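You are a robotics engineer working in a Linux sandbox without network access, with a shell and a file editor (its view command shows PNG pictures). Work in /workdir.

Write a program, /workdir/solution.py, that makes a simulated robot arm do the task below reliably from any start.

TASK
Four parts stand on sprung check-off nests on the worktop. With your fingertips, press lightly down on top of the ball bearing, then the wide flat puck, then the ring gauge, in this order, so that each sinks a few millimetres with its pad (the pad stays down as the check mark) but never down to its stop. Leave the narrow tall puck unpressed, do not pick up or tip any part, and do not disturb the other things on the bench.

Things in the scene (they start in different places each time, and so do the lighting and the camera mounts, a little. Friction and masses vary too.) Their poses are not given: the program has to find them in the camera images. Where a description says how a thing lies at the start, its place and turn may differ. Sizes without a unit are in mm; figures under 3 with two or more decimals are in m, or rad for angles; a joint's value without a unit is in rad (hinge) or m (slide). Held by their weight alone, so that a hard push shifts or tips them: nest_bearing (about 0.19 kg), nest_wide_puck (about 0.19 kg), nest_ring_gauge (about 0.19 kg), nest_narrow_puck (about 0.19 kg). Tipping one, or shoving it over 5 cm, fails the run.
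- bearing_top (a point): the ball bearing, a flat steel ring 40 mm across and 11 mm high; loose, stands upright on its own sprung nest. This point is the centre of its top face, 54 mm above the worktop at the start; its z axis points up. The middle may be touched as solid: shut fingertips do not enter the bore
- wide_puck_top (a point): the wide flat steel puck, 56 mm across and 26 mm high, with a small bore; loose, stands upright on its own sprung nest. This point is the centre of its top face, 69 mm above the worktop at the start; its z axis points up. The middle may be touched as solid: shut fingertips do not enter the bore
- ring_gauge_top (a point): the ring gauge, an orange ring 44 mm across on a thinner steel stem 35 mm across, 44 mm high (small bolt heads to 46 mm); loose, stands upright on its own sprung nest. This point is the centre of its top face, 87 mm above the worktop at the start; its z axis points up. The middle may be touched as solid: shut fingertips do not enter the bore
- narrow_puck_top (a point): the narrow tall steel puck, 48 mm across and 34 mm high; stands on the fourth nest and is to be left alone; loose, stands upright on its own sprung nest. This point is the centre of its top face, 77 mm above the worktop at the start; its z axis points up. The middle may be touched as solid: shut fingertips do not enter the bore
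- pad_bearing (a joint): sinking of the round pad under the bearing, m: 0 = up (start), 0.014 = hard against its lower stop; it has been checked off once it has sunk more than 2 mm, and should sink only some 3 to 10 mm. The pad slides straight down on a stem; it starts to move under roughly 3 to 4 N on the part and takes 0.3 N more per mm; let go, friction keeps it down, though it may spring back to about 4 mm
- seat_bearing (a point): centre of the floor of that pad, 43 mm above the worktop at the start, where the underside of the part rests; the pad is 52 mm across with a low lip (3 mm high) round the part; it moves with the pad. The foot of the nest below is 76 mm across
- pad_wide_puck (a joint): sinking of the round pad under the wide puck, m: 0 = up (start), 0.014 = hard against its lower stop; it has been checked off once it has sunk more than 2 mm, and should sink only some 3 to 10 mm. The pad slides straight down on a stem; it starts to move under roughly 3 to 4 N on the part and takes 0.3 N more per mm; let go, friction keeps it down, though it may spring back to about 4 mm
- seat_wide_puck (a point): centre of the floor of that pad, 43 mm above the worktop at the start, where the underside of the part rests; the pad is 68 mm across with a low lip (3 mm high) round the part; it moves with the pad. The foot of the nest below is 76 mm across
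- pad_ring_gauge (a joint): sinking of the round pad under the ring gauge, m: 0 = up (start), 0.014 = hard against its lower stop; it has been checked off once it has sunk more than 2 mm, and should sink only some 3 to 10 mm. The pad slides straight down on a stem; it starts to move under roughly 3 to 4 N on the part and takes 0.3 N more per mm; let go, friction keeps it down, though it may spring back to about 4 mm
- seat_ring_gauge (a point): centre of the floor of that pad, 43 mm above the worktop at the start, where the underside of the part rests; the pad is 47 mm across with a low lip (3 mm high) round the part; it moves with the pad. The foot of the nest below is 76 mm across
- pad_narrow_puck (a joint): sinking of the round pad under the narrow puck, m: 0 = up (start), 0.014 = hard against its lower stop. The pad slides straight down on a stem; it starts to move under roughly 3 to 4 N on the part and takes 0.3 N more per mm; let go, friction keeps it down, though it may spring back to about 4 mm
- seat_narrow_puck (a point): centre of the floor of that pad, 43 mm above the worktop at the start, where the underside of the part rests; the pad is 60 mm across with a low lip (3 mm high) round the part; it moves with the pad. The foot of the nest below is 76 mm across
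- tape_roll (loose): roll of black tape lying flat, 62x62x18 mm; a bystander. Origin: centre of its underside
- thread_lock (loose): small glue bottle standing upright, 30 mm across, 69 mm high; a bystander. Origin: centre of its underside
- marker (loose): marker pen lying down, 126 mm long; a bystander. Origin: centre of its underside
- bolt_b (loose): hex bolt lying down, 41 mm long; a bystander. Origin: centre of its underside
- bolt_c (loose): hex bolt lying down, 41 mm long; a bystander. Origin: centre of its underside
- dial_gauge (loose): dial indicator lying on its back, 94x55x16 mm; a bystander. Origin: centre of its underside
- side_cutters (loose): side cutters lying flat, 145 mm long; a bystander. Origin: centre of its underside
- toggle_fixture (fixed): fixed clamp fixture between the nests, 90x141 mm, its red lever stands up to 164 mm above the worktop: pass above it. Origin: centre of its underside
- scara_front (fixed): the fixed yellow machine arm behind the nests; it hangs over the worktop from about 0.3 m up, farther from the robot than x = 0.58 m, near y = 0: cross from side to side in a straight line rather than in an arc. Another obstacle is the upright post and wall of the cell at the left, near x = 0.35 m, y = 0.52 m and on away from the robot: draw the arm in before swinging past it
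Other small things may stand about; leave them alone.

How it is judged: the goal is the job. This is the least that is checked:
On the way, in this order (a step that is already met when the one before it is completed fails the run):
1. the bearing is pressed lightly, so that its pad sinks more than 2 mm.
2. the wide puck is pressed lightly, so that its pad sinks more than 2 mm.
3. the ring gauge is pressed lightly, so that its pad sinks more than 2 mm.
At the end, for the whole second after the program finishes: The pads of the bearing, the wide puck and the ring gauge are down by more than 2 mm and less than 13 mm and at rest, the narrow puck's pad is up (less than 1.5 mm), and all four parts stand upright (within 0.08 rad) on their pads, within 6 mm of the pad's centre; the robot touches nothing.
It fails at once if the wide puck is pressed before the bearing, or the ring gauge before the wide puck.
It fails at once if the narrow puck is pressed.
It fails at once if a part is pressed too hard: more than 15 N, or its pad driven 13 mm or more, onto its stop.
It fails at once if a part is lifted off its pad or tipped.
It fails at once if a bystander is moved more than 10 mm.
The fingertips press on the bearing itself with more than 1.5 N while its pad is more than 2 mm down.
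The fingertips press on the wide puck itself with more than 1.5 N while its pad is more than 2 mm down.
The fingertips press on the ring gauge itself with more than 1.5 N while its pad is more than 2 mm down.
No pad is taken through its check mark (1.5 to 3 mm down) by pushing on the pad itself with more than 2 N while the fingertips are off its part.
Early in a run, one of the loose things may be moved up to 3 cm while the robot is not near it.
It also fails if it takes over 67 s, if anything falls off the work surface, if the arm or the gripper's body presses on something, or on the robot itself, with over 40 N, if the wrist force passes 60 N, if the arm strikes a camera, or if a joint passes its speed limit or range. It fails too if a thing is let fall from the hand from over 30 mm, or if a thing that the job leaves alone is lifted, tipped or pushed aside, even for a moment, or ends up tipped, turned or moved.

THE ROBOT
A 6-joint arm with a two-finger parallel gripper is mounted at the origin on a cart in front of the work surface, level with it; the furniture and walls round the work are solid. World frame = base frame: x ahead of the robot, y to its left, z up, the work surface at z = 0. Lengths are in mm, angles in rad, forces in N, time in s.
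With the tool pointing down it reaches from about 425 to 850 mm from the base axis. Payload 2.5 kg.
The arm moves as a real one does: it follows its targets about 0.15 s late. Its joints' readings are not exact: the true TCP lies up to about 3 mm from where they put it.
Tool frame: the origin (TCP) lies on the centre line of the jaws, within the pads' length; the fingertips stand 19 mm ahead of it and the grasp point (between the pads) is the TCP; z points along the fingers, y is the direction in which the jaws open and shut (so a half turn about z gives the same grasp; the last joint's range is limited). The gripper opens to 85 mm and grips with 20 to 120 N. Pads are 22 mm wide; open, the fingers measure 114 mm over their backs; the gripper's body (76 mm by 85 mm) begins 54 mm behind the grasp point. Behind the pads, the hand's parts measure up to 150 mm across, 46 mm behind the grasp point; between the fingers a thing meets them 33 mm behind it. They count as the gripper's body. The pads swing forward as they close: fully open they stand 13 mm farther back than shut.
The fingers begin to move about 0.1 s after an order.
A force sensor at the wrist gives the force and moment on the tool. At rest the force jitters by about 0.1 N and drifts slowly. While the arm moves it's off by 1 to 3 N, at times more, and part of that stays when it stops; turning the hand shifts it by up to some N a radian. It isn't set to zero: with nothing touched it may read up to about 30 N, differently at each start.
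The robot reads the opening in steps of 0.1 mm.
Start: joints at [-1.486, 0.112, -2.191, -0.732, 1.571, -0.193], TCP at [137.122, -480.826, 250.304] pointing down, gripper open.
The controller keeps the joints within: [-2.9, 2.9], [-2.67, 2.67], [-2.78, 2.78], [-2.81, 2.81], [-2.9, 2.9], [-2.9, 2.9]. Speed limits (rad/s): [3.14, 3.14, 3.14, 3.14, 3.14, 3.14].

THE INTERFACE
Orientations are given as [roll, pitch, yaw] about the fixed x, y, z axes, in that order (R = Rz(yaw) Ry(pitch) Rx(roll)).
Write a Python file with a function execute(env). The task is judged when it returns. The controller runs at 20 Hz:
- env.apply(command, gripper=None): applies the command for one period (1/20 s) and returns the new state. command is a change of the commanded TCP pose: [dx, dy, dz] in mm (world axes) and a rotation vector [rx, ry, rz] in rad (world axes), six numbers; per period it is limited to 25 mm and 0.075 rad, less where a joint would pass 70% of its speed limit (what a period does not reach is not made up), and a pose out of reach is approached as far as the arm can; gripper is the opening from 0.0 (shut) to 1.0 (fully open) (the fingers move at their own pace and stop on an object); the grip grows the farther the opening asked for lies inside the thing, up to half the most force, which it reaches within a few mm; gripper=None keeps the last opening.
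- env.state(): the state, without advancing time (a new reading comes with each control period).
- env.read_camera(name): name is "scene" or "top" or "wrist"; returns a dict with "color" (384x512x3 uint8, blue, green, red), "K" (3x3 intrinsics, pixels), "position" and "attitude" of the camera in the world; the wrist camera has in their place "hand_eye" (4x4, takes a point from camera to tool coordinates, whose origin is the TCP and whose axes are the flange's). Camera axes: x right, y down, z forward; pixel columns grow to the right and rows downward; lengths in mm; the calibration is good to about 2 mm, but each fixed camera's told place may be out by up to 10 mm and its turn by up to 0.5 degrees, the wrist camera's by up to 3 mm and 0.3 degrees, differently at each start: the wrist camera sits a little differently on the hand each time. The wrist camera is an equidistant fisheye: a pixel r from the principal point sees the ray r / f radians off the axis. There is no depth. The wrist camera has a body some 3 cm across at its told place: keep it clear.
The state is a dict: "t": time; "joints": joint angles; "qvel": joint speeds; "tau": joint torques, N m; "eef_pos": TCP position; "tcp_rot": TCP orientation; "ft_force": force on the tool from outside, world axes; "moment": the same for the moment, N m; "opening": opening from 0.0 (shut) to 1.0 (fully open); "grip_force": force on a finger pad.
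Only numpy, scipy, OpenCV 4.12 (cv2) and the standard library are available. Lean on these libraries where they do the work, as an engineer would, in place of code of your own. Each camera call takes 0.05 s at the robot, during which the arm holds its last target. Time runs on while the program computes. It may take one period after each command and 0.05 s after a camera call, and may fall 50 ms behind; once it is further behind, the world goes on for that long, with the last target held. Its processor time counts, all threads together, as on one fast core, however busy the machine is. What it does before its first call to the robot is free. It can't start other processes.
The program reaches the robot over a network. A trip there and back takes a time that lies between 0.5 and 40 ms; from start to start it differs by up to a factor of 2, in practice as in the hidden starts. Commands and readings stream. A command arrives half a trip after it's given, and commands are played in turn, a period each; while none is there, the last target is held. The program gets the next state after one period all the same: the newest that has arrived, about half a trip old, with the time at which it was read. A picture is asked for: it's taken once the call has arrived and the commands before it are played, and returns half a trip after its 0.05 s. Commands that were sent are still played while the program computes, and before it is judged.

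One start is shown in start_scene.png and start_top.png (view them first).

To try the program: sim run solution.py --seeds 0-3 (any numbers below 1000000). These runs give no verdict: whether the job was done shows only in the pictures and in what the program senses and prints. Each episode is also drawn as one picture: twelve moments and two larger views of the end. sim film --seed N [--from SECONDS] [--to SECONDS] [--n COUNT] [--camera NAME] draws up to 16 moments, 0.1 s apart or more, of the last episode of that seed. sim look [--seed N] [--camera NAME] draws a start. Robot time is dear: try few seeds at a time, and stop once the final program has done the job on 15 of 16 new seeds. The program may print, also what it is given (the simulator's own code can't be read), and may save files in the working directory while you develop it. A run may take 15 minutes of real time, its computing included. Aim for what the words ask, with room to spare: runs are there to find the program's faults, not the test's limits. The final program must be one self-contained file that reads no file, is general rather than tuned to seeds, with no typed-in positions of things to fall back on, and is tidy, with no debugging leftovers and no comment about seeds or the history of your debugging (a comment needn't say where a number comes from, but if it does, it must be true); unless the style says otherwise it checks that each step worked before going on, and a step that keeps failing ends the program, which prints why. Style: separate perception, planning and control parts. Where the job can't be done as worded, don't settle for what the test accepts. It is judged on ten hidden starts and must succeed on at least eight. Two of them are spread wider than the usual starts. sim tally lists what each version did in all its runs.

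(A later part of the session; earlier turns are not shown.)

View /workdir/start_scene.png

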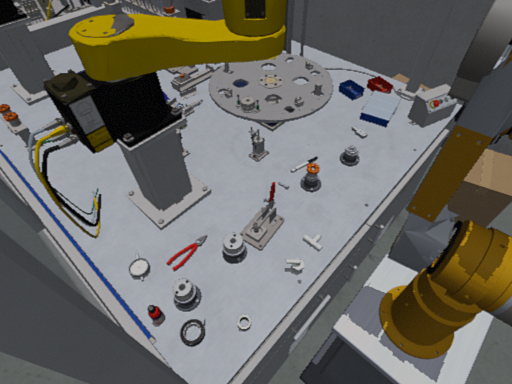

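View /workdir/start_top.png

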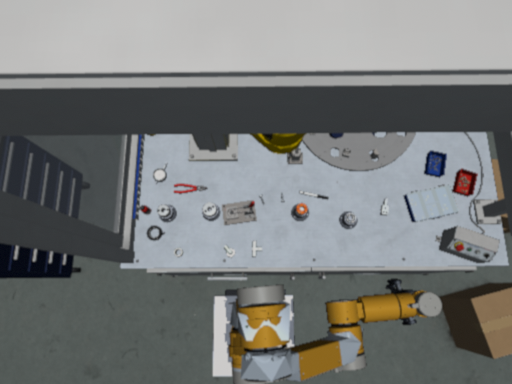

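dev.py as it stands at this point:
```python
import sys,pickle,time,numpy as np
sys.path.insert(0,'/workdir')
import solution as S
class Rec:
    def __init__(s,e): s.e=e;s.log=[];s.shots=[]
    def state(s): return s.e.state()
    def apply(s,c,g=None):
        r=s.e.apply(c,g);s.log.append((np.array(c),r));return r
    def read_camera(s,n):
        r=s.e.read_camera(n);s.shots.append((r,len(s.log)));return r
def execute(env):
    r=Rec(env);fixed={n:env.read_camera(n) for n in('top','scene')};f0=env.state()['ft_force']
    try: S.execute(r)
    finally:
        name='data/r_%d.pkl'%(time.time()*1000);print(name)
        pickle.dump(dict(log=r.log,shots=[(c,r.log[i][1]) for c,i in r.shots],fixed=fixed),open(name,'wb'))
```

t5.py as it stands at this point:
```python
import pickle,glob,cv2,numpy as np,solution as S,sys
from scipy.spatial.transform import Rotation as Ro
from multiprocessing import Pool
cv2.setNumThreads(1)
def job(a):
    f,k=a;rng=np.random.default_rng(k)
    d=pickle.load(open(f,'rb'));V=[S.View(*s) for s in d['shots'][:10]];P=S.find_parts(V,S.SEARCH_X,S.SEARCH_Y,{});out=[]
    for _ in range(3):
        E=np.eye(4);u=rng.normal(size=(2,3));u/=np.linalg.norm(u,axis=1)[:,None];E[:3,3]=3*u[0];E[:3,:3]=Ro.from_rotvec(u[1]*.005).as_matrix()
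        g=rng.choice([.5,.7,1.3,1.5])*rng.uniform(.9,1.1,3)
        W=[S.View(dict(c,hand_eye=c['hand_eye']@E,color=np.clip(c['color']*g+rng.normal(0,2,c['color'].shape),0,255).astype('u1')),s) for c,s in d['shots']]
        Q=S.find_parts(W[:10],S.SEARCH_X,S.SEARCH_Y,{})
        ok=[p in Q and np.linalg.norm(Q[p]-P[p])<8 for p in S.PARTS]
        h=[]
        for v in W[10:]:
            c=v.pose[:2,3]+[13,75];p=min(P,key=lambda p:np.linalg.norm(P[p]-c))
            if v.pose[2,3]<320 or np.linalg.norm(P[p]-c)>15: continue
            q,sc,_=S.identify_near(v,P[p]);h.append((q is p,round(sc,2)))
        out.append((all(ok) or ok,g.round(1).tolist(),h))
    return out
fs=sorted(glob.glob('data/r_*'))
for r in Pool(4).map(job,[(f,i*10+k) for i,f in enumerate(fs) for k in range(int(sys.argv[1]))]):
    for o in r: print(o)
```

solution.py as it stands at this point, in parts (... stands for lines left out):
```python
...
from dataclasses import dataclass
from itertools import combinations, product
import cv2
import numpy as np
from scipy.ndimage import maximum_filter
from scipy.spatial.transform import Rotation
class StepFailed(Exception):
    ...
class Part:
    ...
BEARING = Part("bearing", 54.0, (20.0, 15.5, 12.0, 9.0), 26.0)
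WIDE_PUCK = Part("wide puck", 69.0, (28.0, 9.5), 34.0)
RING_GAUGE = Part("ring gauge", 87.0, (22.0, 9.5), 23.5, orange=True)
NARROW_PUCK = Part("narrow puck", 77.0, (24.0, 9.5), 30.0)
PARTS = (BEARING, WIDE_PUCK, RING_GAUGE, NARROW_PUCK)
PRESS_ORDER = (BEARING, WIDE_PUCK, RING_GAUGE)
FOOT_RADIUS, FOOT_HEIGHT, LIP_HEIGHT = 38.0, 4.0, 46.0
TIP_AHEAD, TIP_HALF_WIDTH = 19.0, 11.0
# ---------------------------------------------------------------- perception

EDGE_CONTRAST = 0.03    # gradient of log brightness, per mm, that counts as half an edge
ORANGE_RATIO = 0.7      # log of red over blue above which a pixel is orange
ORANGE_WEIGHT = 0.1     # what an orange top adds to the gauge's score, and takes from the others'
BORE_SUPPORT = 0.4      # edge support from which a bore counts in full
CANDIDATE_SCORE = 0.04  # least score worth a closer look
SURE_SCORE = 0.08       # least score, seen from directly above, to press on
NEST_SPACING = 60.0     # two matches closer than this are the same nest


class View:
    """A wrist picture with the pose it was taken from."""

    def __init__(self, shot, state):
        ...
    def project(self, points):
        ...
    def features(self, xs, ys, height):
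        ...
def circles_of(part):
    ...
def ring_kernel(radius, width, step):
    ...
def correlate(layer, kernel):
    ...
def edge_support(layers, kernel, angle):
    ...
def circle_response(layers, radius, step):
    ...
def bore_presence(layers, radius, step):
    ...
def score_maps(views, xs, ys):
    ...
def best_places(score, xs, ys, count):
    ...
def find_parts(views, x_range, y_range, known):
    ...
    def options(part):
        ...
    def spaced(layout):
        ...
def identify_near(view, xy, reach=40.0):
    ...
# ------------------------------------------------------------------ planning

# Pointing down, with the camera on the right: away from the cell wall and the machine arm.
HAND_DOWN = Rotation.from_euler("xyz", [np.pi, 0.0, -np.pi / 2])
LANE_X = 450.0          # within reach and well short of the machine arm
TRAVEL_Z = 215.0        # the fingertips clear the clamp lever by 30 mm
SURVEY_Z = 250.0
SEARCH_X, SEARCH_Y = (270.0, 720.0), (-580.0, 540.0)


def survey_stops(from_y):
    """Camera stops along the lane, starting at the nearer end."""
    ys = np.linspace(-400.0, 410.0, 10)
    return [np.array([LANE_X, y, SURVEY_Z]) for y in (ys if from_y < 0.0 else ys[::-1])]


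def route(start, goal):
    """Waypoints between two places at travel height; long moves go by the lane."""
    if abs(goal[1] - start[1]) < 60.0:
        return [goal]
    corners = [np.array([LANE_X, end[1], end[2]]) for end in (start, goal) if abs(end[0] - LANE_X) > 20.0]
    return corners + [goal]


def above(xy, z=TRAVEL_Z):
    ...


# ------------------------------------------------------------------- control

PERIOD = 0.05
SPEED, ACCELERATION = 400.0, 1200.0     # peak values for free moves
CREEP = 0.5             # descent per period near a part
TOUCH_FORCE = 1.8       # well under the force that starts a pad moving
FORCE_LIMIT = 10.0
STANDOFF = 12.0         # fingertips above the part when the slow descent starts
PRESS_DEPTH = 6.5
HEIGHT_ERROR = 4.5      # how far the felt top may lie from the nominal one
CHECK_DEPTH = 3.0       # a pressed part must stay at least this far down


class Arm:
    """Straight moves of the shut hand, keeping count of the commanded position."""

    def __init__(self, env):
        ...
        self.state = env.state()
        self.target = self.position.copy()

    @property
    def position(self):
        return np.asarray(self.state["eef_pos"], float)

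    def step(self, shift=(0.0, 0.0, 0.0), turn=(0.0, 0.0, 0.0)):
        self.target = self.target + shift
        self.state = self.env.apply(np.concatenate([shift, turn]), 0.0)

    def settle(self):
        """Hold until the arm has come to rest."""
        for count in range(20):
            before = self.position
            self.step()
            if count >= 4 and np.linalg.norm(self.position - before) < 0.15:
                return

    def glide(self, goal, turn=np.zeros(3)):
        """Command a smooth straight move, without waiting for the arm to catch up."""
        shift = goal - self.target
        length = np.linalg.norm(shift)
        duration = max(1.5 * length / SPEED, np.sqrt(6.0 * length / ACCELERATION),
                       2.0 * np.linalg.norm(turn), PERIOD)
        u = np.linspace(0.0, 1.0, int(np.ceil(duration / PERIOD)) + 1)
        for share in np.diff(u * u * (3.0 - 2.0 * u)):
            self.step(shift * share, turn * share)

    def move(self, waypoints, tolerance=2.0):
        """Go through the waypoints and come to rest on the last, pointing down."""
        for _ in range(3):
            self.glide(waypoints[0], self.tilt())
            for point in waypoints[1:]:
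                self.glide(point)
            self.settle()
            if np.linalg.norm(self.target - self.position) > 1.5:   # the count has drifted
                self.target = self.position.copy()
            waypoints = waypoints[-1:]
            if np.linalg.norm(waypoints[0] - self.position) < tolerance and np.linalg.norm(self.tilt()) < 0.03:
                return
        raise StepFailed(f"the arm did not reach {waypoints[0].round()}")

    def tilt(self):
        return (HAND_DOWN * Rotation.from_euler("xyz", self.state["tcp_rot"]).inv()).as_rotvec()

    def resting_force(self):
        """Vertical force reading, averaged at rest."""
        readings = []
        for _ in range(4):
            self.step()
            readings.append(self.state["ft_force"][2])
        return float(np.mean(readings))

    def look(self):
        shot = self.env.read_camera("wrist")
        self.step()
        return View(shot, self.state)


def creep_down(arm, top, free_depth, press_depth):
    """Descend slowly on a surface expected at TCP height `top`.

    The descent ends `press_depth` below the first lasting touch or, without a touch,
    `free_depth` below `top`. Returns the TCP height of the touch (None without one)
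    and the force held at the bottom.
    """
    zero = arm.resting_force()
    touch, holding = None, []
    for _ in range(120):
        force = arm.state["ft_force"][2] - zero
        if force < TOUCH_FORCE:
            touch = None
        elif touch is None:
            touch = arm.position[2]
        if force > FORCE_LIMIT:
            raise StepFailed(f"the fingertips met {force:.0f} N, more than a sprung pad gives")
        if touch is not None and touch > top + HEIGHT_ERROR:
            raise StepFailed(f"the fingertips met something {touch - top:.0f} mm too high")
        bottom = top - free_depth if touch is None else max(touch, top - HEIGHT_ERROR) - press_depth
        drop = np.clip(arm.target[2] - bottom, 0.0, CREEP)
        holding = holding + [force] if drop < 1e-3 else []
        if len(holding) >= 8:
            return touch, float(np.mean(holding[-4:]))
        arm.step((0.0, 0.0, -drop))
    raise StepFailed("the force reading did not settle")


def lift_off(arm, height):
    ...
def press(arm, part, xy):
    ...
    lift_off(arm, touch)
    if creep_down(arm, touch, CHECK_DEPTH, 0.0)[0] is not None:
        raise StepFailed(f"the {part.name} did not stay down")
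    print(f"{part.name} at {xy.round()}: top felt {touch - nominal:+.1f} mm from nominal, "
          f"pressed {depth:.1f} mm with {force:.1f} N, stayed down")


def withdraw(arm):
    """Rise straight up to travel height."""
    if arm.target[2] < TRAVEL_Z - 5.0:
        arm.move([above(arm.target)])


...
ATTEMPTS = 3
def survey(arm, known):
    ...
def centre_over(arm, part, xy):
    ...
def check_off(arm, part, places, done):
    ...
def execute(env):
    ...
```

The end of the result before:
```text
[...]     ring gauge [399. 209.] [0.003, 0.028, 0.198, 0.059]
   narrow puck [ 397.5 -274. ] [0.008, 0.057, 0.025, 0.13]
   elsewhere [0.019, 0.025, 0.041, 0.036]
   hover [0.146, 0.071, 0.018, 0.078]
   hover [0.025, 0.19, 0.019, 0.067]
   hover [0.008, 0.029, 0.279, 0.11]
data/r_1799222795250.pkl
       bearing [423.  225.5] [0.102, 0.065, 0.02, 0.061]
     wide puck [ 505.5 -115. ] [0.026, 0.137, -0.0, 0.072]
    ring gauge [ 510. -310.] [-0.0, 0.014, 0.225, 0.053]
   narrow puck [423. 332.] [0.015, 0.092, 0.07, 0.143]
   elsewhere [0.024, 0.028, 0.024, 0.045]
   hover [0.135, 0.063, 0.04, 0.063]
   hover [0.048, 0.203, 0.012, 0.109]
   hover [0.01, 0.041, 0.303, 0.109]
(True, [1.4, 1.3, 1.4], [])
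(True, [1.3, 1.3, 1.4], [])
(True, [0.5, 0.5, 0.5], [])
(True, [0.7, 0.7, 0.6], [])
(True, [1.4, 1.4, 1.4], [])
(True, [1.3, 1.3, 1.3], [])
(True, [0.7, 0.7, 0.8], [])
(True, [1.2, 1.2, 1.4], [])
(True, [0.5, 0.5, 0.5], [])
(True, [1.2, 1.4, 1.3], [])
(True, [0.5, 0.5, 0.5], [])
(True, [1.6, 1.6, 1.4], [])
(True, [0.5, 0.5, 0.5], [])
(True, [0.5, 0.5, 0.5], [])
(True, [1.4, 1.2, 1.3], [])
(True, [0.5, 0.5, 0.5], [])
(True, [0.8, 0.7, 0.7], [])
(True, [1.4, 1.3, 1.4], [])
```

```bash
cd /workdir; sed -i 's/\[13,75\]/[-13,75]/' t5.py; sed -i 's/\[13,75,0\]/[-13,75,0]/' t2.py; sed -i 's/SURE_SCORE = 0.08 /SURE_SCORE = 0.06 /' solution.py
cat >> dev.py <<'E'
_w,_l=S.withdraw,S.lift_off
def w(arm): _w(arm);arm.look()
def l(arm,h): arm.look();_l(arm,h)
S.withdraw,S.lift_off=w,l
E
sim run dev.py --seeds 4-7
```

```text
seed 4: ran (42.87 s, 2.78 s of it while the program computed)
  peaks (forces smoothed over 0.04 s; joint_speed as a share of its limit): {'wrist_N': 5.2, 'joint_speed': 0.29}
  printed:
    bearing at [484. 354.]: top felt +0.3 mm from nominal, pressed 5.7 mm with 4.9 N, stayed down
    wide puck at [ 544. -160.]: top felt +0.2 mm from nominal, pressed 6.0 mm with 4.5 N, stayed down
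    ring gauge at [ 430. -281.]: top felt -0.1 mm from nominal, pressed 5.7 mm with 5.1 N, stayed down
    data/r_1799223133419.pkl
seed 5: ran (47.1 s, 2.75 s of it while the program computed)
  peaks (forces smoothed over 0.04 s; joint_speed as a share of its limit): {'wrist_N': 6.01, 'joint_speed': 0.34}
  printed:
    bearing at [ 394. -259.]: top felt +0.3 mm from nominal, pressed 5.9 mm with 4.9 N, stayed down
    wide puck at [402. 216.]: top felt +0.3 mm from nominal, pressed 7.4 mm with 5.5 N, stayed down
    ring gauge at [532. 320.]: top felt -0.1 mm from nominal, pressed 7.0 mm with 5.2 N, stayed down
    data/r_1799223140829.pkl
seed 6: ran (46.49 s, 2.79 s of it while the program computed)
  peaks (forces smoothed over 0.04 s; joint_speed as a share of its limit): {'wrist_N': 5.84, 'joint_speed': 0.29}
  printed:
    bearing at [ 476. -248.]: top felt +0.3 mm from nominal, pressed 5.7 mm with 5.0 N, stayed down
    wide puck at [507. 200.]: top felt +0.3 mm from nominal, pressed 7.1 mm with 5.3 N, stayed down
    ring gauge at [ 464. -361.]: top felt -0.1 mm from nominal, pressed 6.2 mm with 4.9 N, stayed down
    data/r_1799223139944.pkl
seed 7: ran (45.97 s, 2.73 s of it while the program computed)
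  peaks (forces smoothed over 0.04 s; joint_speed as a share of its limit): {'wrist_N': 5.98, 'joint_speed': 0.36}
  printed:
    bearing at [ 537. -184.]: top felt +0.3 mm from nominal, pressed 6.8 mm with 5.5 N, stayed down
    wide puck at [404. 190.]: top felt +0.3 mm from nominal, pressed 6.4 mm with 5.6 N, stayed down
    ring gauge at [441. 380.]: top felt -0.3 mm from nominal, pressed 7.0 mm with 5.4 N, stayed down
    data/r_1799223141787.pkl
seed 4 drawn, picture: /workdir/pics/film_10_4.png
seed 5 drawn, picture: /workdir/pics/film_10_5.png
seed 6 drawn, picture: /workdir/pics/film_10_6.png
seed 7 drawn, picture: /workdir/pics/film_10_7.png
4 run
```

```bash
cd /workdir; cat > t6.py <<'E'
import pickle,glob,cv2,numpy as np,solution as S,dataclasses,sys
from scipy.optimize import minimize
ims=[]
a=np.linspace(0,2*np.pi,180,endpoint=False)
def fit(v,xy,z,radii):
    o=np.arange(-45,45.1,.5);e=v.features(xy[0]+o,xy[1]+o,z);m=0
    for r in radii:
        k,an=S.ring_kernel(r,.6,.5);m=m+S.edge_support(e,k,an)
    m=m[70:111,70:111];r,c=np.unravel_index(m.argmax(),m.shape)
    sub=lambda l,c,r:(l-r)/(2*(l-2*c+r))
    return xy+.5*np.array([c-20+sub(*m[r,c-1:c+2]),r-20+sub(*m[r-1:r+2,c])])
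for f in sorted(glob.glob('data/r_*'))[int(sys.argv[1]):]:
    d=pickle.load(open(f,'rb'));sh=d['shots'];V=[S.View(*s) for s in sh];row=[]
    for i,s in enumerate(sh):
        if s[1]['eef_pos'][2]<120:
            p=S.PRESS_ORDER[len(row)%3];xy=s[1]['eef_pos'][:2]
            row.append(cv2.resize(s[0]['color'][160:290,220:350],None,fx=2.5,fy=2.5))
            b,c=[fit(V[j],xy,p.top,p.radii)-fit(V[j],xy,4.,[38.3]) for j in(i-1,i+1)]
            cam=V[i+1].pose[:3,3];k=(xy-cam[:2])/(cam[2]-p.top)
            tip=fit(V[i],xy,s[1]['eef_pos'][2]-19,p.radii[:1])-xy
            print(f[-10:],p.name,'sink by vision %.1f'%(-(c-b)[1]/k[1]),'side shift %.1f'%((c-b)[0]-(c-b)[1]/k[1]*k[0]),'part-tcp at bottom',tip.round(1))
    ims.append(np.hstack(row[:3]))
cv2.imwrite('o.png',np.vstack(ims))
E
python3 t6.py 3; python3 - <<'E'
import pickle,glob,cv2,numpy as np
fs=sorted(glob.glob('/workdir/data/r_*'))[3:]
for f in fs:
    d=pickle.load(open(f,'rb'))
    if '140829' in f:
        cv2.imwrite('/workdir/o2.png',np.hstack([cv2.resize(d['fixed'][n]['color'][:240,130:400],None,fx=3,fy=3,interpolation=cv2.INTER_CUBIC) for n in('top','scene')]))
E
```

View /workdir/o.png

View /workdir/o2.png

View /workdir/pics/film_10_4.png

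```text
Traceback (most recent call last):
  File "/workdir/t6.py", line 20, in <module>
    tip=fit(V[i],xy,s[1]['eef_pos'][2]-19,p.radii[:1])-xy
        ~~~^^^^^^^^^^^^^^^^^^^^^^^^^^^^^^^^^^^^^^^^^^^
  File "/workdir/t6.py", line 11, in fit
    return xy+.5*np.array([c-20+sub(*m[r,c-1:c+2]),r-20+sub(*m[r-1:r+2,c])])
                                                        ~~~^^^^^^^^^^^^^^^
TypeError: fit.<locals>.<lambda>() missing 3 required positional arguments: 'l', 'c', and 'r'
```

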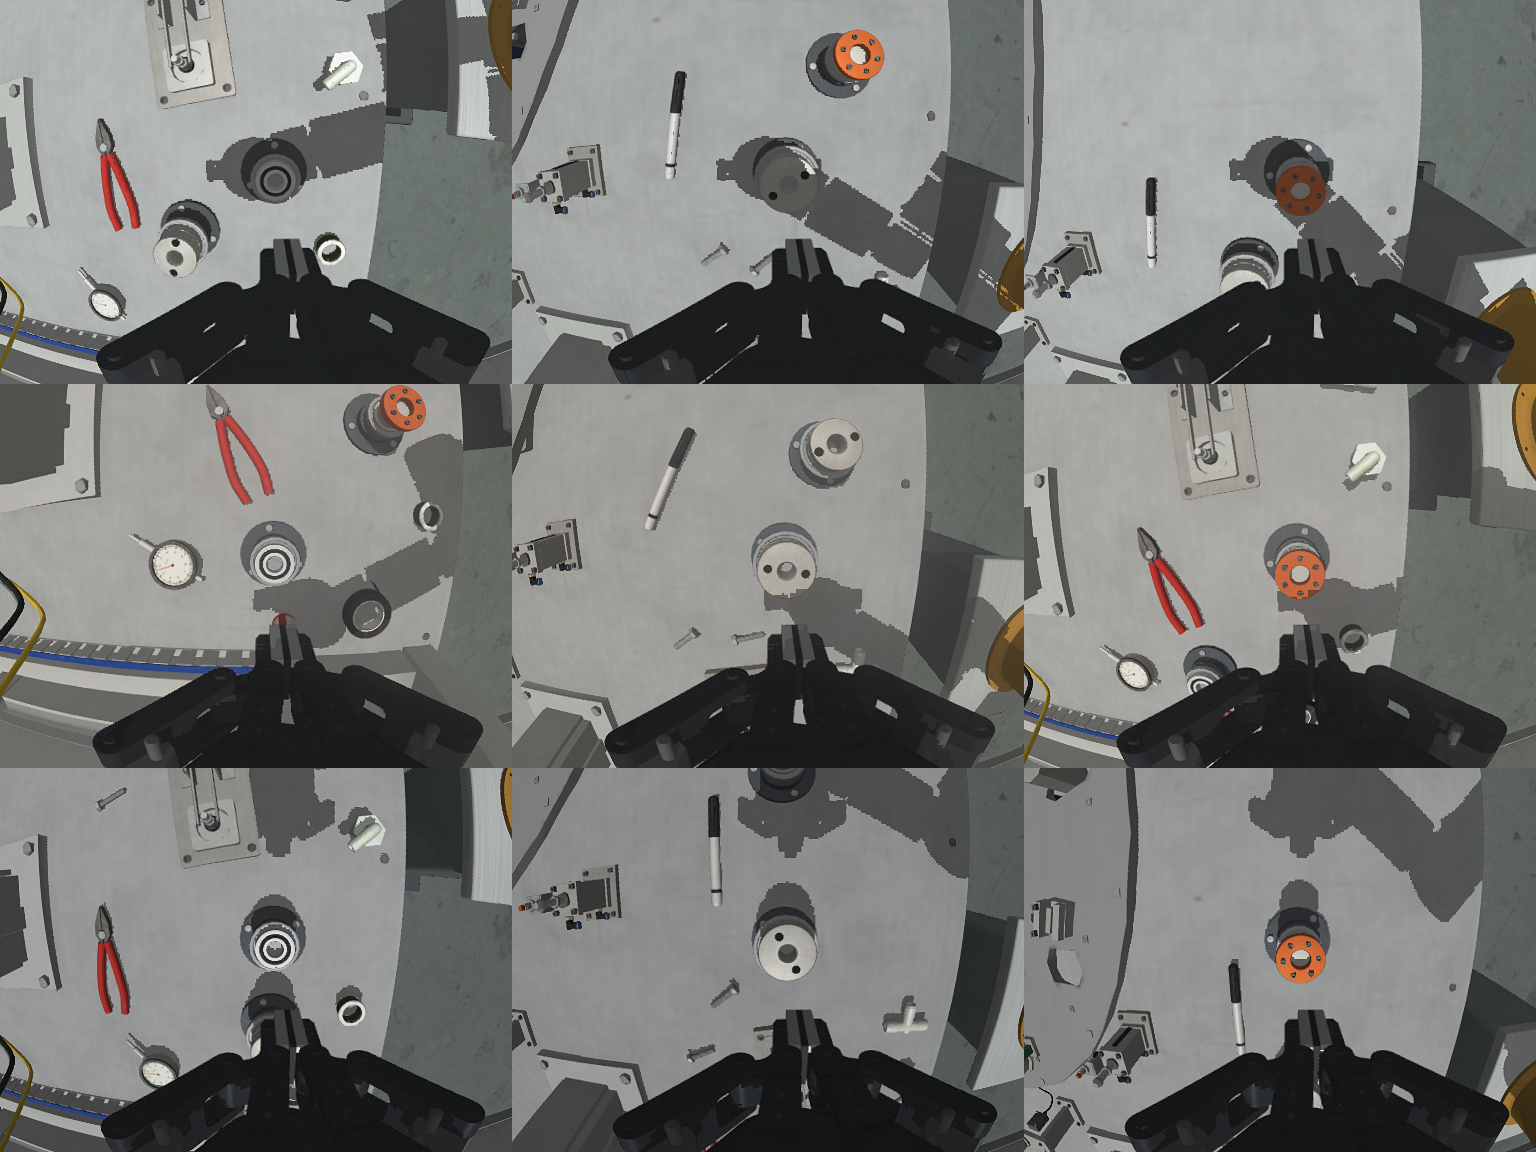

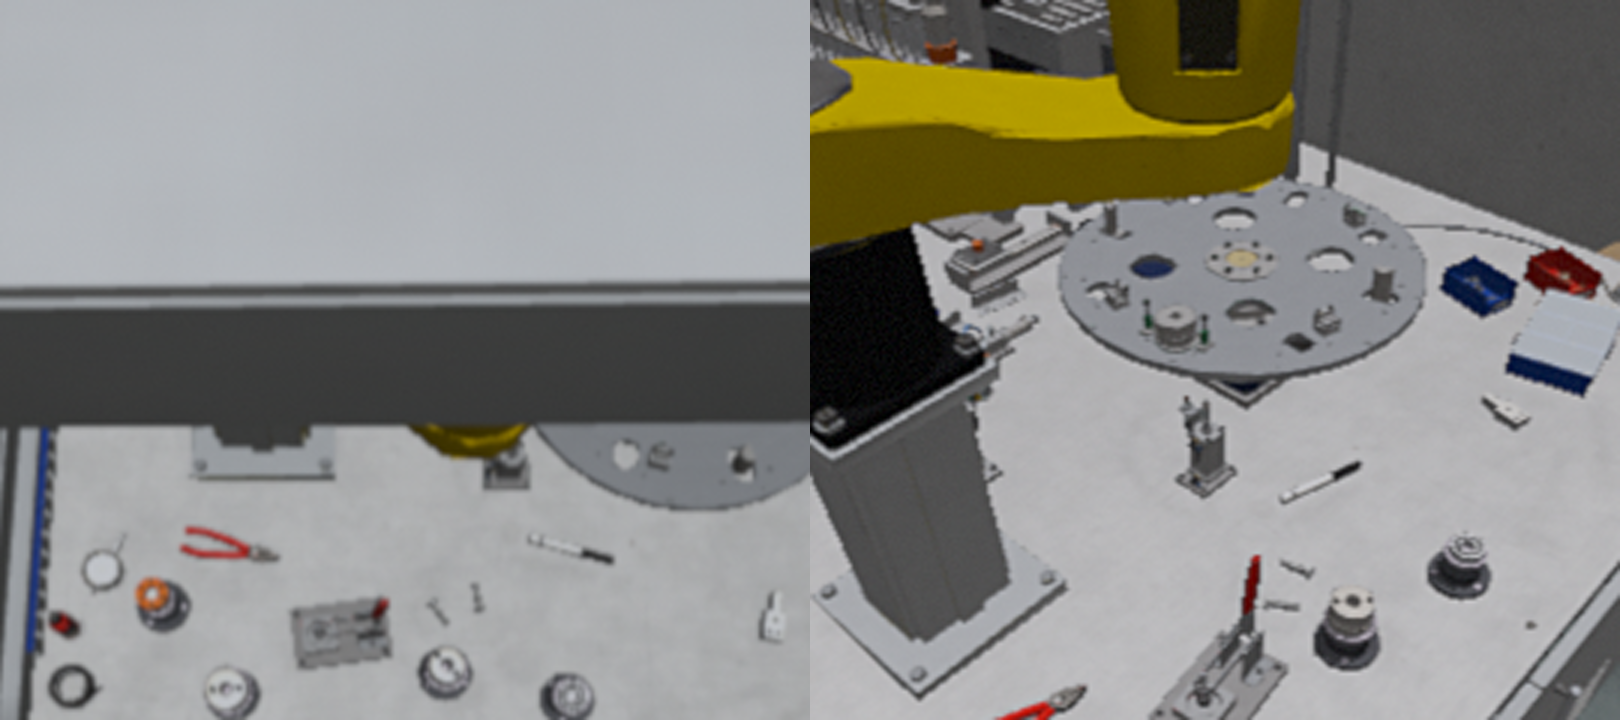

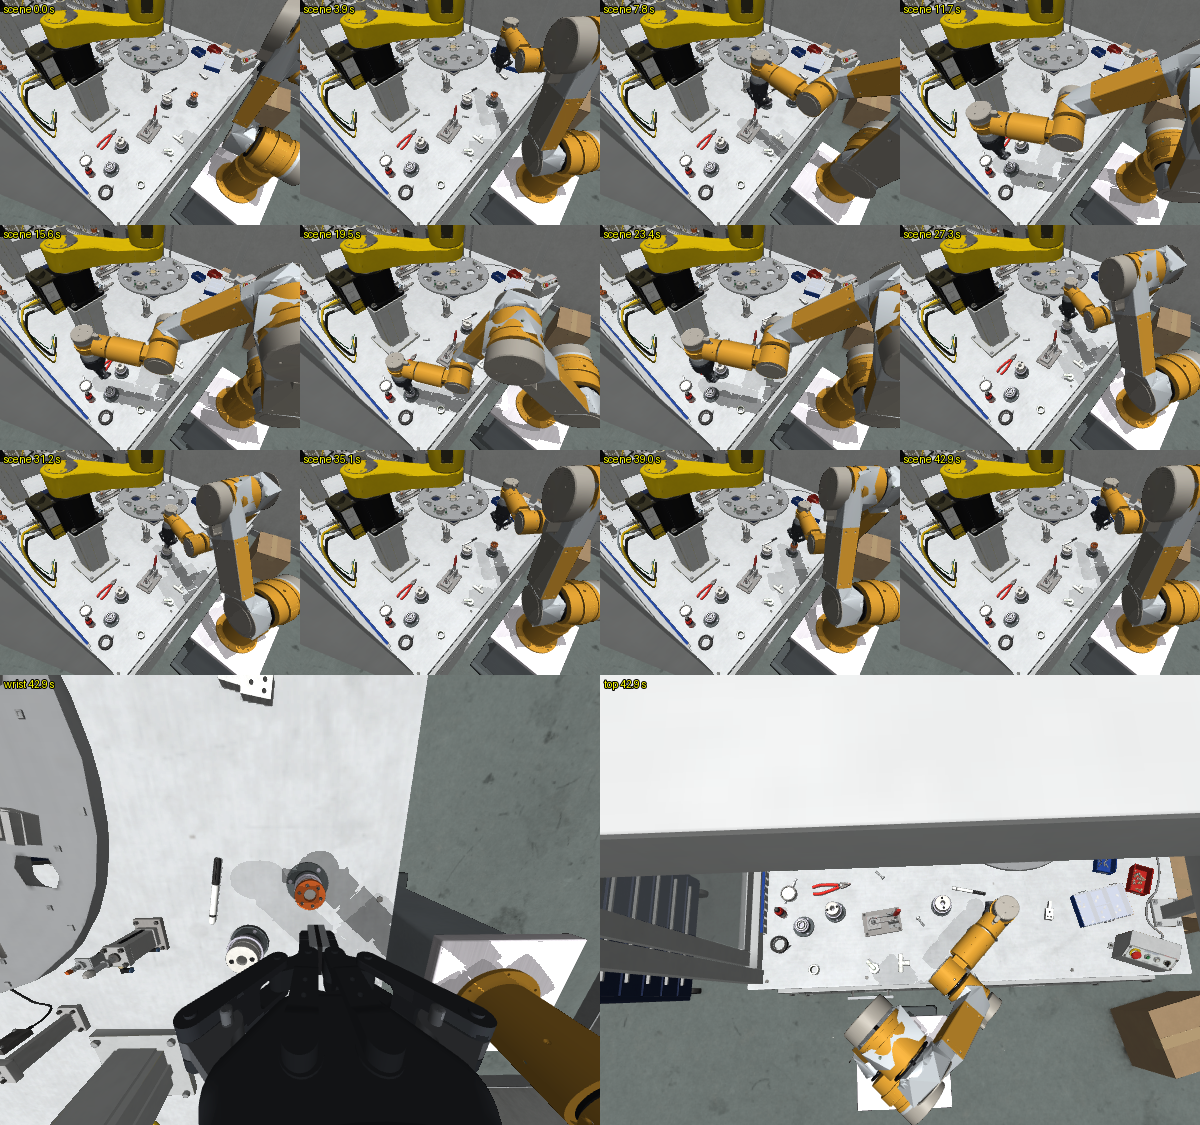

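```bash
cd /workdir; sed -i '/tip=fit/d; s/,.part-tcp at bottom.,tip.round(1)//' t6.py; python3 t6.py 3; python3 - <<'E'
import pickle,glob,cv2,numpy as np
from scipy.spatial.transform import Rotation as Ro
d=pickle.load(open(glob.glob('/workdir/data/r_*140829*')[0],'rb'))['fixed']
def at(n,u,v,z):
    c=d[n];r=Ro.from_euler('xyz',c['attitude']).apply(np.linalg.solve(c['K'],[u,v,1]));return (c['position']+r*(z-c['position'][2])/r[2]).round()
for z in(300,400,450,500,550,600):
    print(z,'top near',at('top',286.7,152.3,z),'scene ctr',at('scene',262.7,24,z),'L/R',at('scene',232,24,z),at('scene',293,24,z), 'under',at('scene',283,62,z))
E
```

View /workdir/o.png

```text
133419.pkl bearing sink by vision 6.4 side shift -0.4
133419.pkl wide puck sink by vision 7.1 side shift -0.0
133419.pkl ring gauge sink by vision 3.8 side shift -0.5
139944.pkl bearing sink by vision 4.1 side shift -0.3
139944.pkl wide puck sink by vision 3.9 side shift 0.6
139944.pkl ring gauge sink by vision 4.2 side shift -0.6
140829.pkl bearing sink by vision 4.9 side shift -0.2
140829.pkl wide puck sink by vision 39.1 side shift 0.9
140829.pkl ring gauge sink by vision 7.3 side shift -0.7
141787.pkl bearing sink by vision 6.1 side shift -0.3
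300 top near [ 641. -110.  300.] scene ctr [1106. -591.  300.] L/R [1207. -501.  300.] [1007. -680.  300.] under [ 813. -382.  300.]
400 top near [ 605. -102.  400.] scene ctr [ 923. -392.  400.] L/R [1005. -318.  400.] [ 842. -464.  400.] under [ 684. -221.  400.]
450 top near [586. -97. 450.] scene ctr [ 831. -292.  450.] L/R [ 904. -227.  450.] [ 759. -356.  450.] under [ 620. -141.  450.]
500 top near [568. -93. 500.] scene ctr [ 739. -192.  500.] L/R [ 802. -136.  500.] [ 677. -248.  500.] under [556. -61. 500.]
550 top near [549. -89. 550.] scene ctr [647. -92. 550.] L/R [701. -44. 550.] [ 594. -140.  550.] under [491.  19. 550.]
600 top near [531. -84. 600.] scene ctr [555.   7. 600.] L/R [600.  47. 600.] [512. -32. 600.] under [427.  99. 600.]
Traceback (most recent call last):
  File "/workdir/t6.py", line 18, in <module>
    b,c=[fit(V[j],xy,p.top,p.radii)-fit(V[j],xy,4.,[38.3]) for j in(i-1,i+1)]
                                    ~~~^^^^^^^^^^^^^^^^^^^
  File "/workdir/t6.py", line 11, in fit
    return xy+.5*np.array([c-20+sub(*m[r,c-1:c+2]),r-20+sub(*m[r-1:r+2,c])])
                                                        ~~~^^^^^^^^^^^^^^^
TypeError: fit.<locals>.<lambda>() missing 1 required positional argument: 'r'
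```

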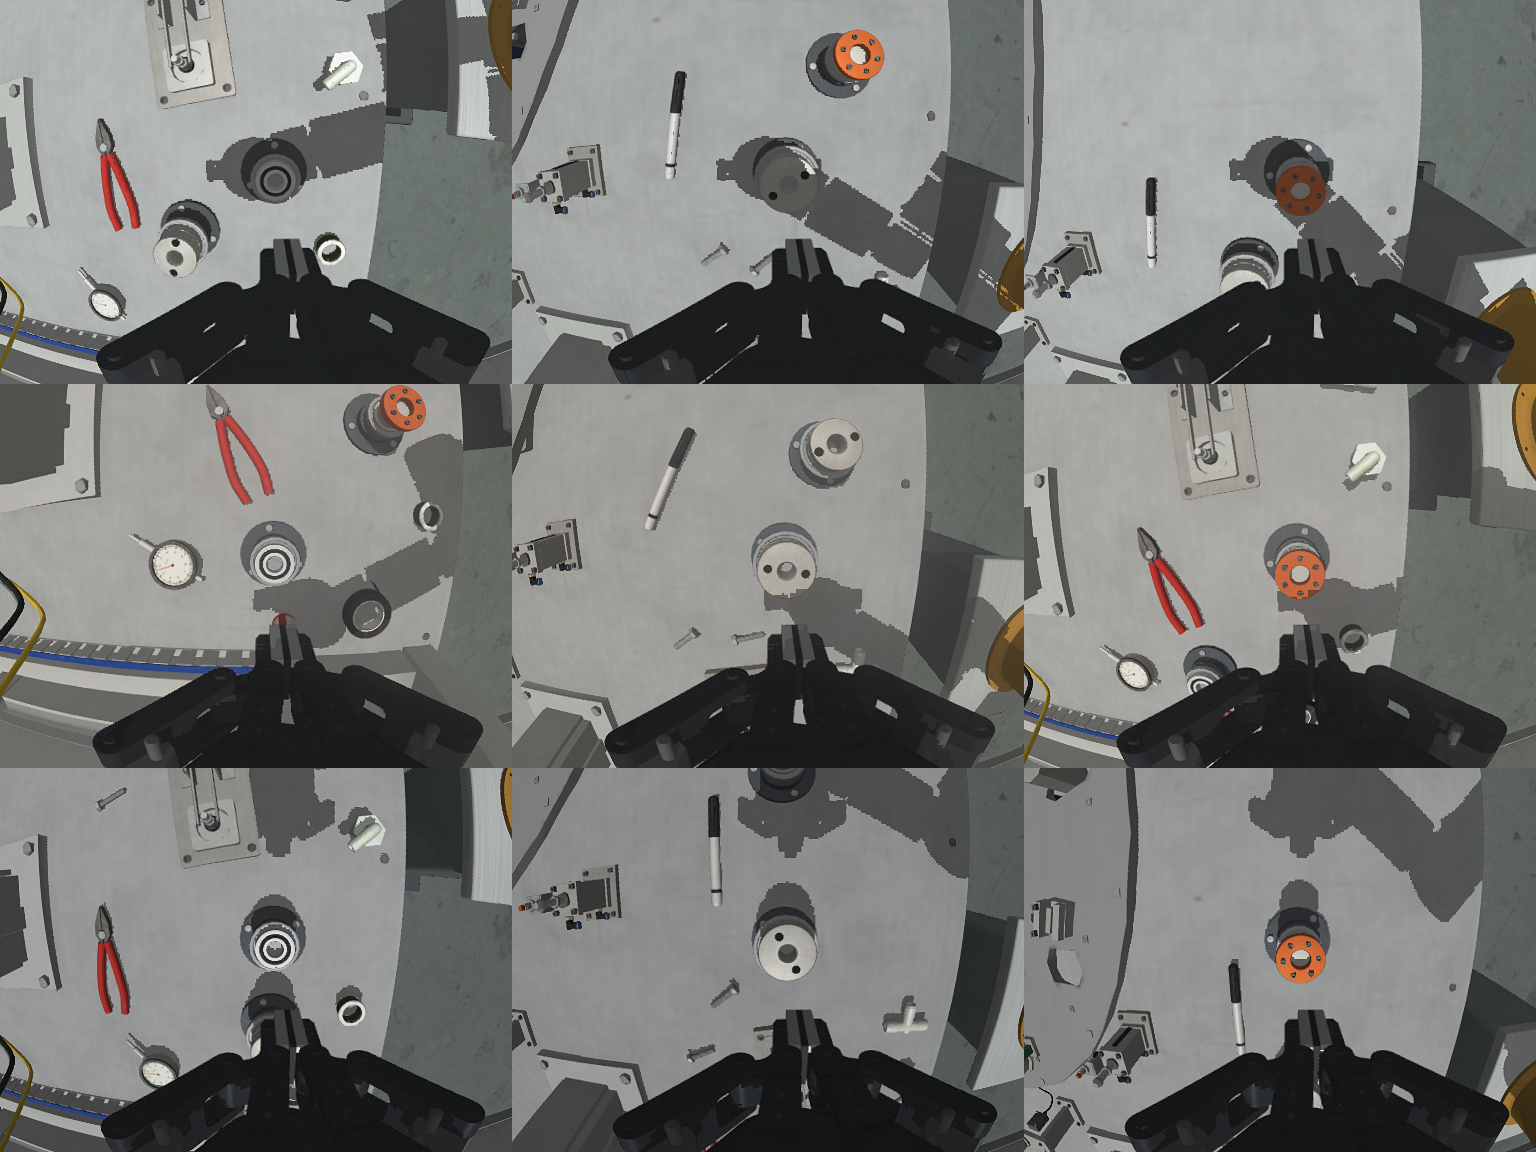

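```bash
cd /workdir; python3 - <<'E'
import pickle,glob,cv2,numpy as np
from scipy.spatial.transform import Rotation as Ro
d=pickle.load(open(glob.glob('/workdir/data/r_*133419*')[0],'rb'))['fixed']
def at(n,u,v,z):
    c=d[n];r=Ro.from_euler('xyz',c['attitude']).apply(np.linalg.solve(c['K'],[u,v,1]));return (c['position']+r*(z-c['position'][2])/r[2]).round()
for z in(400,450,500,550,600): print(z,at('top',406*.853,233*.853,z),at('top',419*.853,233*.853,z),at('scene',(1113-900)*512/300,(484-450)*512/300,z))
ims=[]
for f in sorted(glob.glob('data/r_*'))[3:]:
    sh=pickle.load(open(f,'rb'))['shots']
    ims.append(np.hstack([cv2.resize(sh[i][0]['color'][140:280,215:355],None,fx=1.3,fy=1.3) for i in range(10,19)]))
cv2.imwrite('o3.png',np.vstack(ims))
E
```

View /workdir/o3.png

```text
400 [ 447. -282.  400.] [ 445. -316.  400.] [ 485. -393.  400.]
450 [ 436. -269.  450.] [ 435. -302.  450.] [ 446. -299.  450.]
500 [ 426. -256.  500.] [ 424. -287.  500.] [ 407. -205.  500.]
550 [ 415. -244.  550.] [ 414. -273.  550.] [ 368. -111.  550.]
600 [ 404. -231.  600.] [ 403. -259.  600.] [329. -17. 600.]
```

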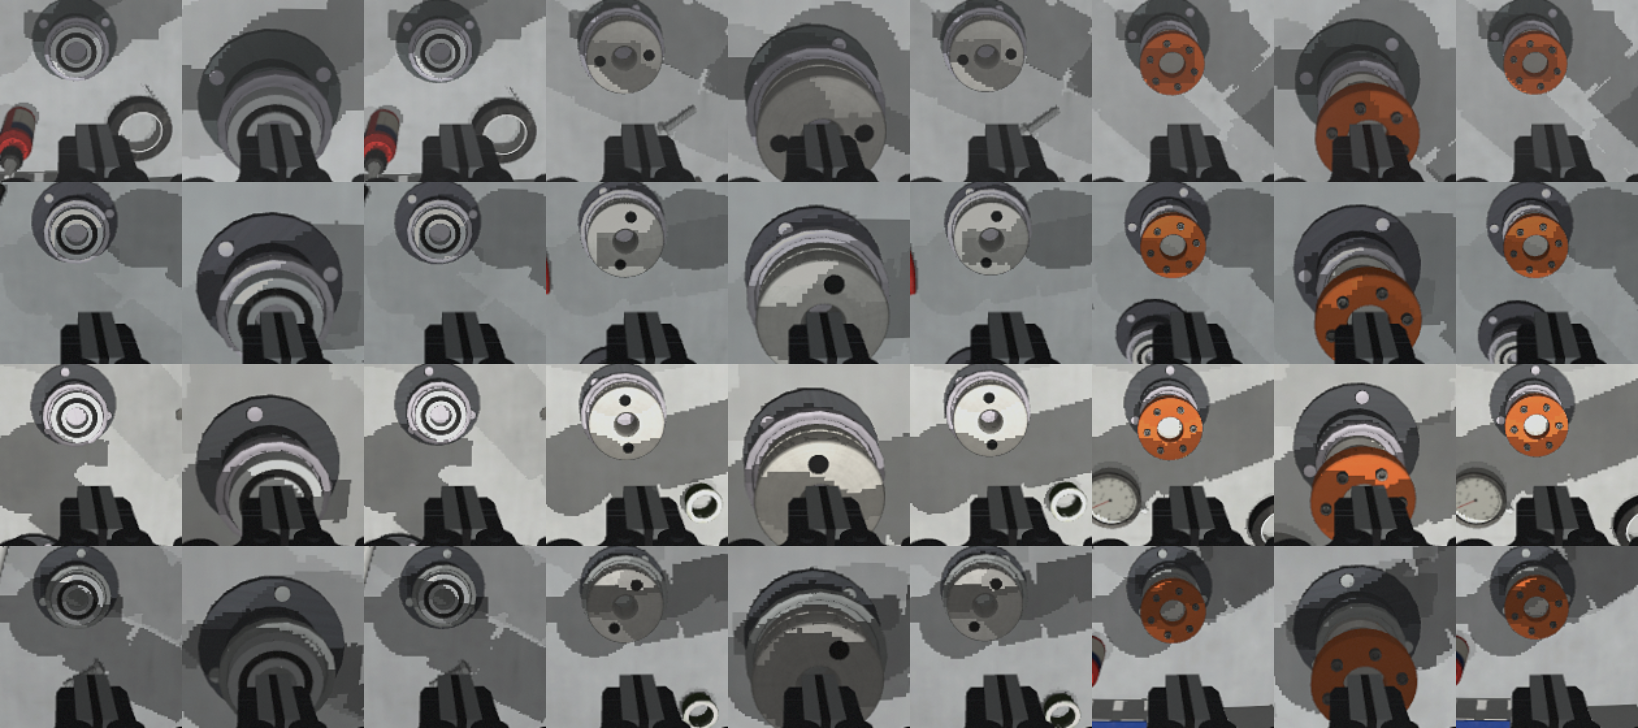

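```bash
cd /workdir; python3 - <<'E'
s=open('solution.py').read()
def rep(a,b):
    global s
    assert s.count(a)==1,a
    s=s.replace(a,b)
def between(a,b,new):
    global s
    i=s.index(a);j=s.index(b,i)
    s=s[:i]+new+s[j:]
rep("(-580.0, 540.0)\n",'''(-580.0, 540.0)
WRIST_HEIGHT = 245.0    # top of the wrist above the TCP
WRIST_MAX_X = 525.0     # keeps the wrist's body short of the machine arm ...
MACHINE_HALF_Y = 230.0  # ... within this distance of y = 0
MAX_LEAN = 0.2


def attitude(point):
    """Hand orientation at a place: straight down, but leaning back close to the machine arm."""
    overhang = point[0] - WRIST_MAX_X if abs(point[1]) < MACHINE_HALF_Y else 0.0
    return Rotation.from_euler("y", -np.clip(overhang / WRIST_HEIGHT, 0.0, MAX_LEAN)) * HAND_DOWN
''')
between("    def move(","    def resting_force",'''    def move(self, waypoints, tolerance=2.0):
        """Go through the waypoints and come to rest on the last."""
        goal = waypoints[-1]
        for _ in range(3):
            facing = self.rotation
            for point in waypoints:
                self.glide(point, (attitude(point) * facing.inv()).as_rotvec())
                facing = attitude(point)
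            self.settle()
            if np.linalg.norm(self.target - self.position) > 1.5:   # the count has drifted
                self.target = self.position.copy()
            if np.linalg.norm(goal - self.position) < tolerance and (facing * self.rotation.inv()).magnitude() < 0.03:
                return
            waypoints = [goal]
        raise StepFailed(f"the arm did not reach {goal.round()}")

''')
rep("    def step(self","    @property\n    def rotation(self):\n        return Rotation.from_euler(\"xyz\", self.state[\"tcp_rot\"])\n\n    def step(self")
rep("def glide(self, goal, turn=np.zeros(3))","def glide(self, goal, turn)")
between("def creep_down","def withdraw",'''def creep_down(arm, top, bottom_for):
    """Descend slowly towards a surface expected at TCP height `top`.

    `bottom_for` gives the height to stop at from the height of the first lasting touch,
    which is None while there is none. Returns that height and the force held at the bottom.
    """
    zero = arm.resting_force()
    touch, holding = None, []
    for _ in range(120):
        force = arm.state["ft_force"][2] - zero
        if force < TOUCH_FORCE:
            touch = None
        elif touch is None:
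            touch = arm.position[2]
        if force > FORCE_LIMIT:
            raise StepFailed(f"the fingertips met {force:.0f} N, more than a sprung pad gives")
        if touch is not None and touch > top + HEIGHT_ERROR:
            raise StepFailed(f"the fingertips met something {touch - top:.0f} mm too high")
        to_go = arm.position[2] - bottom_for(touch)
        holding = holding + [force] if to_go < 0.3 else []
        if len(holding) >= 5:
            return touch, float(np.mean(holding))
        arm.step((0.0, 0.0, -np.clip(CREEP_GAIN * to_go, 0.0, CREEP)))
    raise StepFailed("the slow descent did not come to an end")


def lift_off(arm, rise):
    """Rise slowly, so that the fingertips do not drag the part as they leave it."""
    for _ in range(int(np.ceil(rise / CREEP))):
        arm.step((0.0, 0.0, CREEP))
    arm.settle()


def press(arm, part, xy):
    """Press the part below the hand, then feel that it has stayed down."""
    nominal = part.top + TIP_AHEAD

    def press_bottom(touch):
        return max((nominal if touch is None else touch) - PRESS_DEPTH, nominal - MAX_DEPTH)

    arm.move([above(xy, nominal + STANDOFF)])
    top, force = creep_down(arm, nominal, press_bottom)
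    if top is None:
        raise StepFailed(f"no contact with the {part.name}")
    depth = top - arm.position[2]
    lift_off(arm, depth)
    touched_again, _ = creep_down(arm, top, lambda _: top - CHECK_DEPTH)
    if touched_again is not None:
        raise StepFailed(f"the {part.name} did not stay down")
    print(f"{part.name} at {xy.round()}: top felt {top - nominal:+.1f} mm from nominal, "
          f"pressed {depth:.1f} mm with {force:.1f} N, stayed down")


''')
rep("TOUCH_FORCE = 1.8","CREEP_GAIN = 0.15       # share of the remaining descent commanded per period\nTOUCH_FORCE = 1.8")
rep("PRESS_DEPTH = 6.5\n","PRESS_DEPTH = 6.5       # below the felt top\nMAX_DEPTH = 9.5         # below the nominal top: short of the stop even with the arm's position error\n")
rep("CHECK_DEPTH = 3.0 ","CHECK_DEPTH = 2.8 ")
rep("arm.move([above(arm.target)])","arm.move([above(arm.target)])")
open('solution.py','w').write(s)
E
cat dev.py > dev2.py; cat >> dev2.py <<'E'
S.WRIST_MAX_X=400.;S.MACHINE_HALF_Y=600.
_a=S.attitude
S.attitude=lambda p: S.HAND_DOWN if p[0]==S.LANE_X else _a(p)
_c=S.centre_over;n=[0]
def c(arm,part,xy):
    n[0]+=1
    if n[0]==1: return _c(arm,part,xy+[-15,26])
    if n[0]==3: return None
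    return _c(arm,part,xy)
S.centre_over=c
E
sim run dev2.py --seeds 4; sim run dev.py --seeds 8-9;  OMP_NUM_THREADS=1 python3 t5.py 1 | cut -c1-170
```

```text
seed 4: ran (59.98 s, 5.23 s of it while the program computed)
  peaks (forces smoothed over 0.04 s; joint_speed as a share of its limit): {'wrist_N': 5.42, 'joint_speed': 0.41}
  printed:
    bearing at [484. 354.]: top felt +1.1 mm from nominal, pressed 6.7 mm with 5.2 N, stayed down
    wide puck at [ 544. -160.]: top felt +1.1 mm from nominal, pressed 6.7 mm with 4.7 N, stayed down
    attempt failed: could not find the ring gauge
    ring gauge at [ 430. -281.]: top felt +0.5 mm from nominal, pressed 6.6 mm with 5.2 N, stayed down
    data/r_1799223395144.pkl
seed 4 drawn, picture: /workdir/pics/film_11_4.png
1 run
seed 8: ran (46.91 s, 2.77 s of it while the program computed)
  peaks (forces smoothed over 0.04 s; joint_speed as a share of its limit): {'wrist_N': 5.54, 'joint_speed': 0.38}
  printed:
    bearing at [ 423. -172.]: top felt +0.3 mm from nominal, pressed 6.6 mm with 4.9 N, stayed down
    wide puck at [513. 210.]: top felt +0.3 mm from nominal, pressed 6.6 mm with 5.2 N, stayed down
    ring gauge at [ 444. -322.]: top felt -0.1 mm from nominal, pressed 6.6 mm with 5.3 N, stayed down
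    data/r_1799223472405.pkl
seed 9: ran (43.31 s, 2.73 s of it while the program computed)
  peaks (forces smoothed over 0.04 s; joint_speed as a share of its limit): {'wrist_N': 5.8, 'joint_speed': 0.29}
  printed:
    bearing at [452. 348.]: top felt +0.4 mm from nominal, pressed 6.7 mm with 5.2 N, stayed down
    wide puck at [520. 208.]: top felt +0.3 mm from nominal, pressed 6.6 mm with 5.6 N, stayed down
    ring gauge at [ 458. -350.]: top felt -0.1 mm from nominal, pressed 6.6 mm with 5.3 N, stayed down
    data/r_1799223472264.pkl
seed 8 drawn, picture: /workdir/pics/film_13_8.png
seed 9 drawn, picture: /workdir/pics/film_13_9.png
2 run
(True, [1.4, 1.3, 1.4], [(True, 0.19), (True, 0.13), (True, 0.28)])
(True, [1.3, 1.3, 1.4], [(True, 0.18), (True, 0.14), (True, 0.28)])
(True, [0.5, 0.5, 0.5], [(True, 0.19), (True, 0.09), (True, 0.27)])
(True, [0.7, 0.7, 0.8], [(True, 0.15), (True, 0.19), (True, 0.29)])
(True, [1.2, 1.2, 1.4], [(True, 0.14), (True, 0.19), (True, 0.28)])
(True, [0.5, 0.5, 0.5], [(True, 0.16), (True, 0.2), (True, 0.27)])
(True, [0.5, 0.5, 0.5], [(True, 0.14), (True, 0.2), (True, 0.32)])
(True, [0.5, 0.5, 0.5], [(True, 0.14), (True, 0.19), (True, 0.33)])
(True, [1.4, 1.2, 1.3], [(True, 0.13), (True, 0.19), (True, 0.31)])
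(True, [0.5, 0.5, 0.5], [(True, 0.15), (True, 0.13), (True, 0.2), (True, 0.19), (True, 0.32), (True, 0.3)])
(True, [0.7, 0.7, 0.7], [(True, 0.16), (True, 0.13), (True, 0.19), (True, 0.19), (True, 0.3), (True, 0.29)])
(True, [0.5, 0.5, 0.5], [(True, 0.15), (True, 0.12), (True, 0.2), (True, 0.16), (True, 0.27), (True, 0.26)])
(True, [1.3, 1.3, 1.4], [(True, 0.15), (True, 0.12), (True, 0.16), (True, 0.19), (True, 0.28), (True, 0.27)])
(True, [0.7, 0.7, 0.7], [(True, 0.17), (True, 0.13), (True, 0.19), (True, 0.19), (True, 0.28), (True, 0.26)])
(True, [0.7, 0.6, 0.7], [(True, 0.16), (True, 0.13), (True, 0.18), (True, 0.18), (True, 0.3), (True, 0.27)])
(True, [1.3, 1.3, 1.2], [(True, 0.09), (True, 0.11), (True, 0.2), (True, 0.18), (True, 0.28), (True, 0.23)])
(True, [0.5, 0.5, 0.5], [(True, 0.11), (True, 0.09), (True, 0.19), (True, 0.18), (True, 0.31), (True, 0.28)])
(True, [1.3, 1.3, 1.3], [(True, 0.09), (True, 0.11), (True, 0.2), (True, 0.17), (True, 0.3), (True, 0.23)])
(True, [0.5, 0.5, 0.5], [(True, 0.16), (True, 0.12), (True, 0.18), (True, 0.16), (True, 0.28), (True, 0.21)])
(True, [1.5, 1.5, 1.4], [(True, 0.16), (True, 0.15), (True, 0.15), (True, 0.18), (True, 0.28), (True, 0.28)])
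(True, [0.8, 0.7, 0.8], [(True, 0.16), (True, 0.12), (True, 0.17), (True, 0.16), (True, 0.3), (True, 0.23)])
(True, [0.6, 0.7, 0.7], [(True, 0.31), (True, 0.27)])
(True, [0.5, 0.5, 0.5], [])
(True, [1.3, 1.4, 1.3], [])
(True, [0.5, 0.5, 0.5], [(True, 0.14), (True, 0.1), (True, 0.19), (True, 0.21), (True, 0.26), (True, 0.26)])
(True, [1.2, 1.3, 1.4], [(True, 0.15), (True, 0.09), (True, 0.19), (True, 0.19), (True, 0.3), (True, 0.3)])
(True, [1.5, 1.6, 1.4], [(True, 0.14), (True, 0.12), (True, 0.21), (True, 0.18), (True, 0.3), (True, 0.28)])
(True, [0.7, 0.7, 0.6], [(True, 0.15), (True, 0.15), (True, 0.2), (True, 0.19), (True, 0.33), (True, 0.3)])
(True, [1.3, 1.4, 1.2], [(True, 0.15), (True, 0.14), (True, 0.21), (True, 0.2), (True, 0.33), (True, 0.31)])
(True, [0.7, 0.7, 0.7], [(True, 0.16), (True, 0.14), (True, 0.2), (True, 0.18), (True, 0.32), (True, 0.29)])
```

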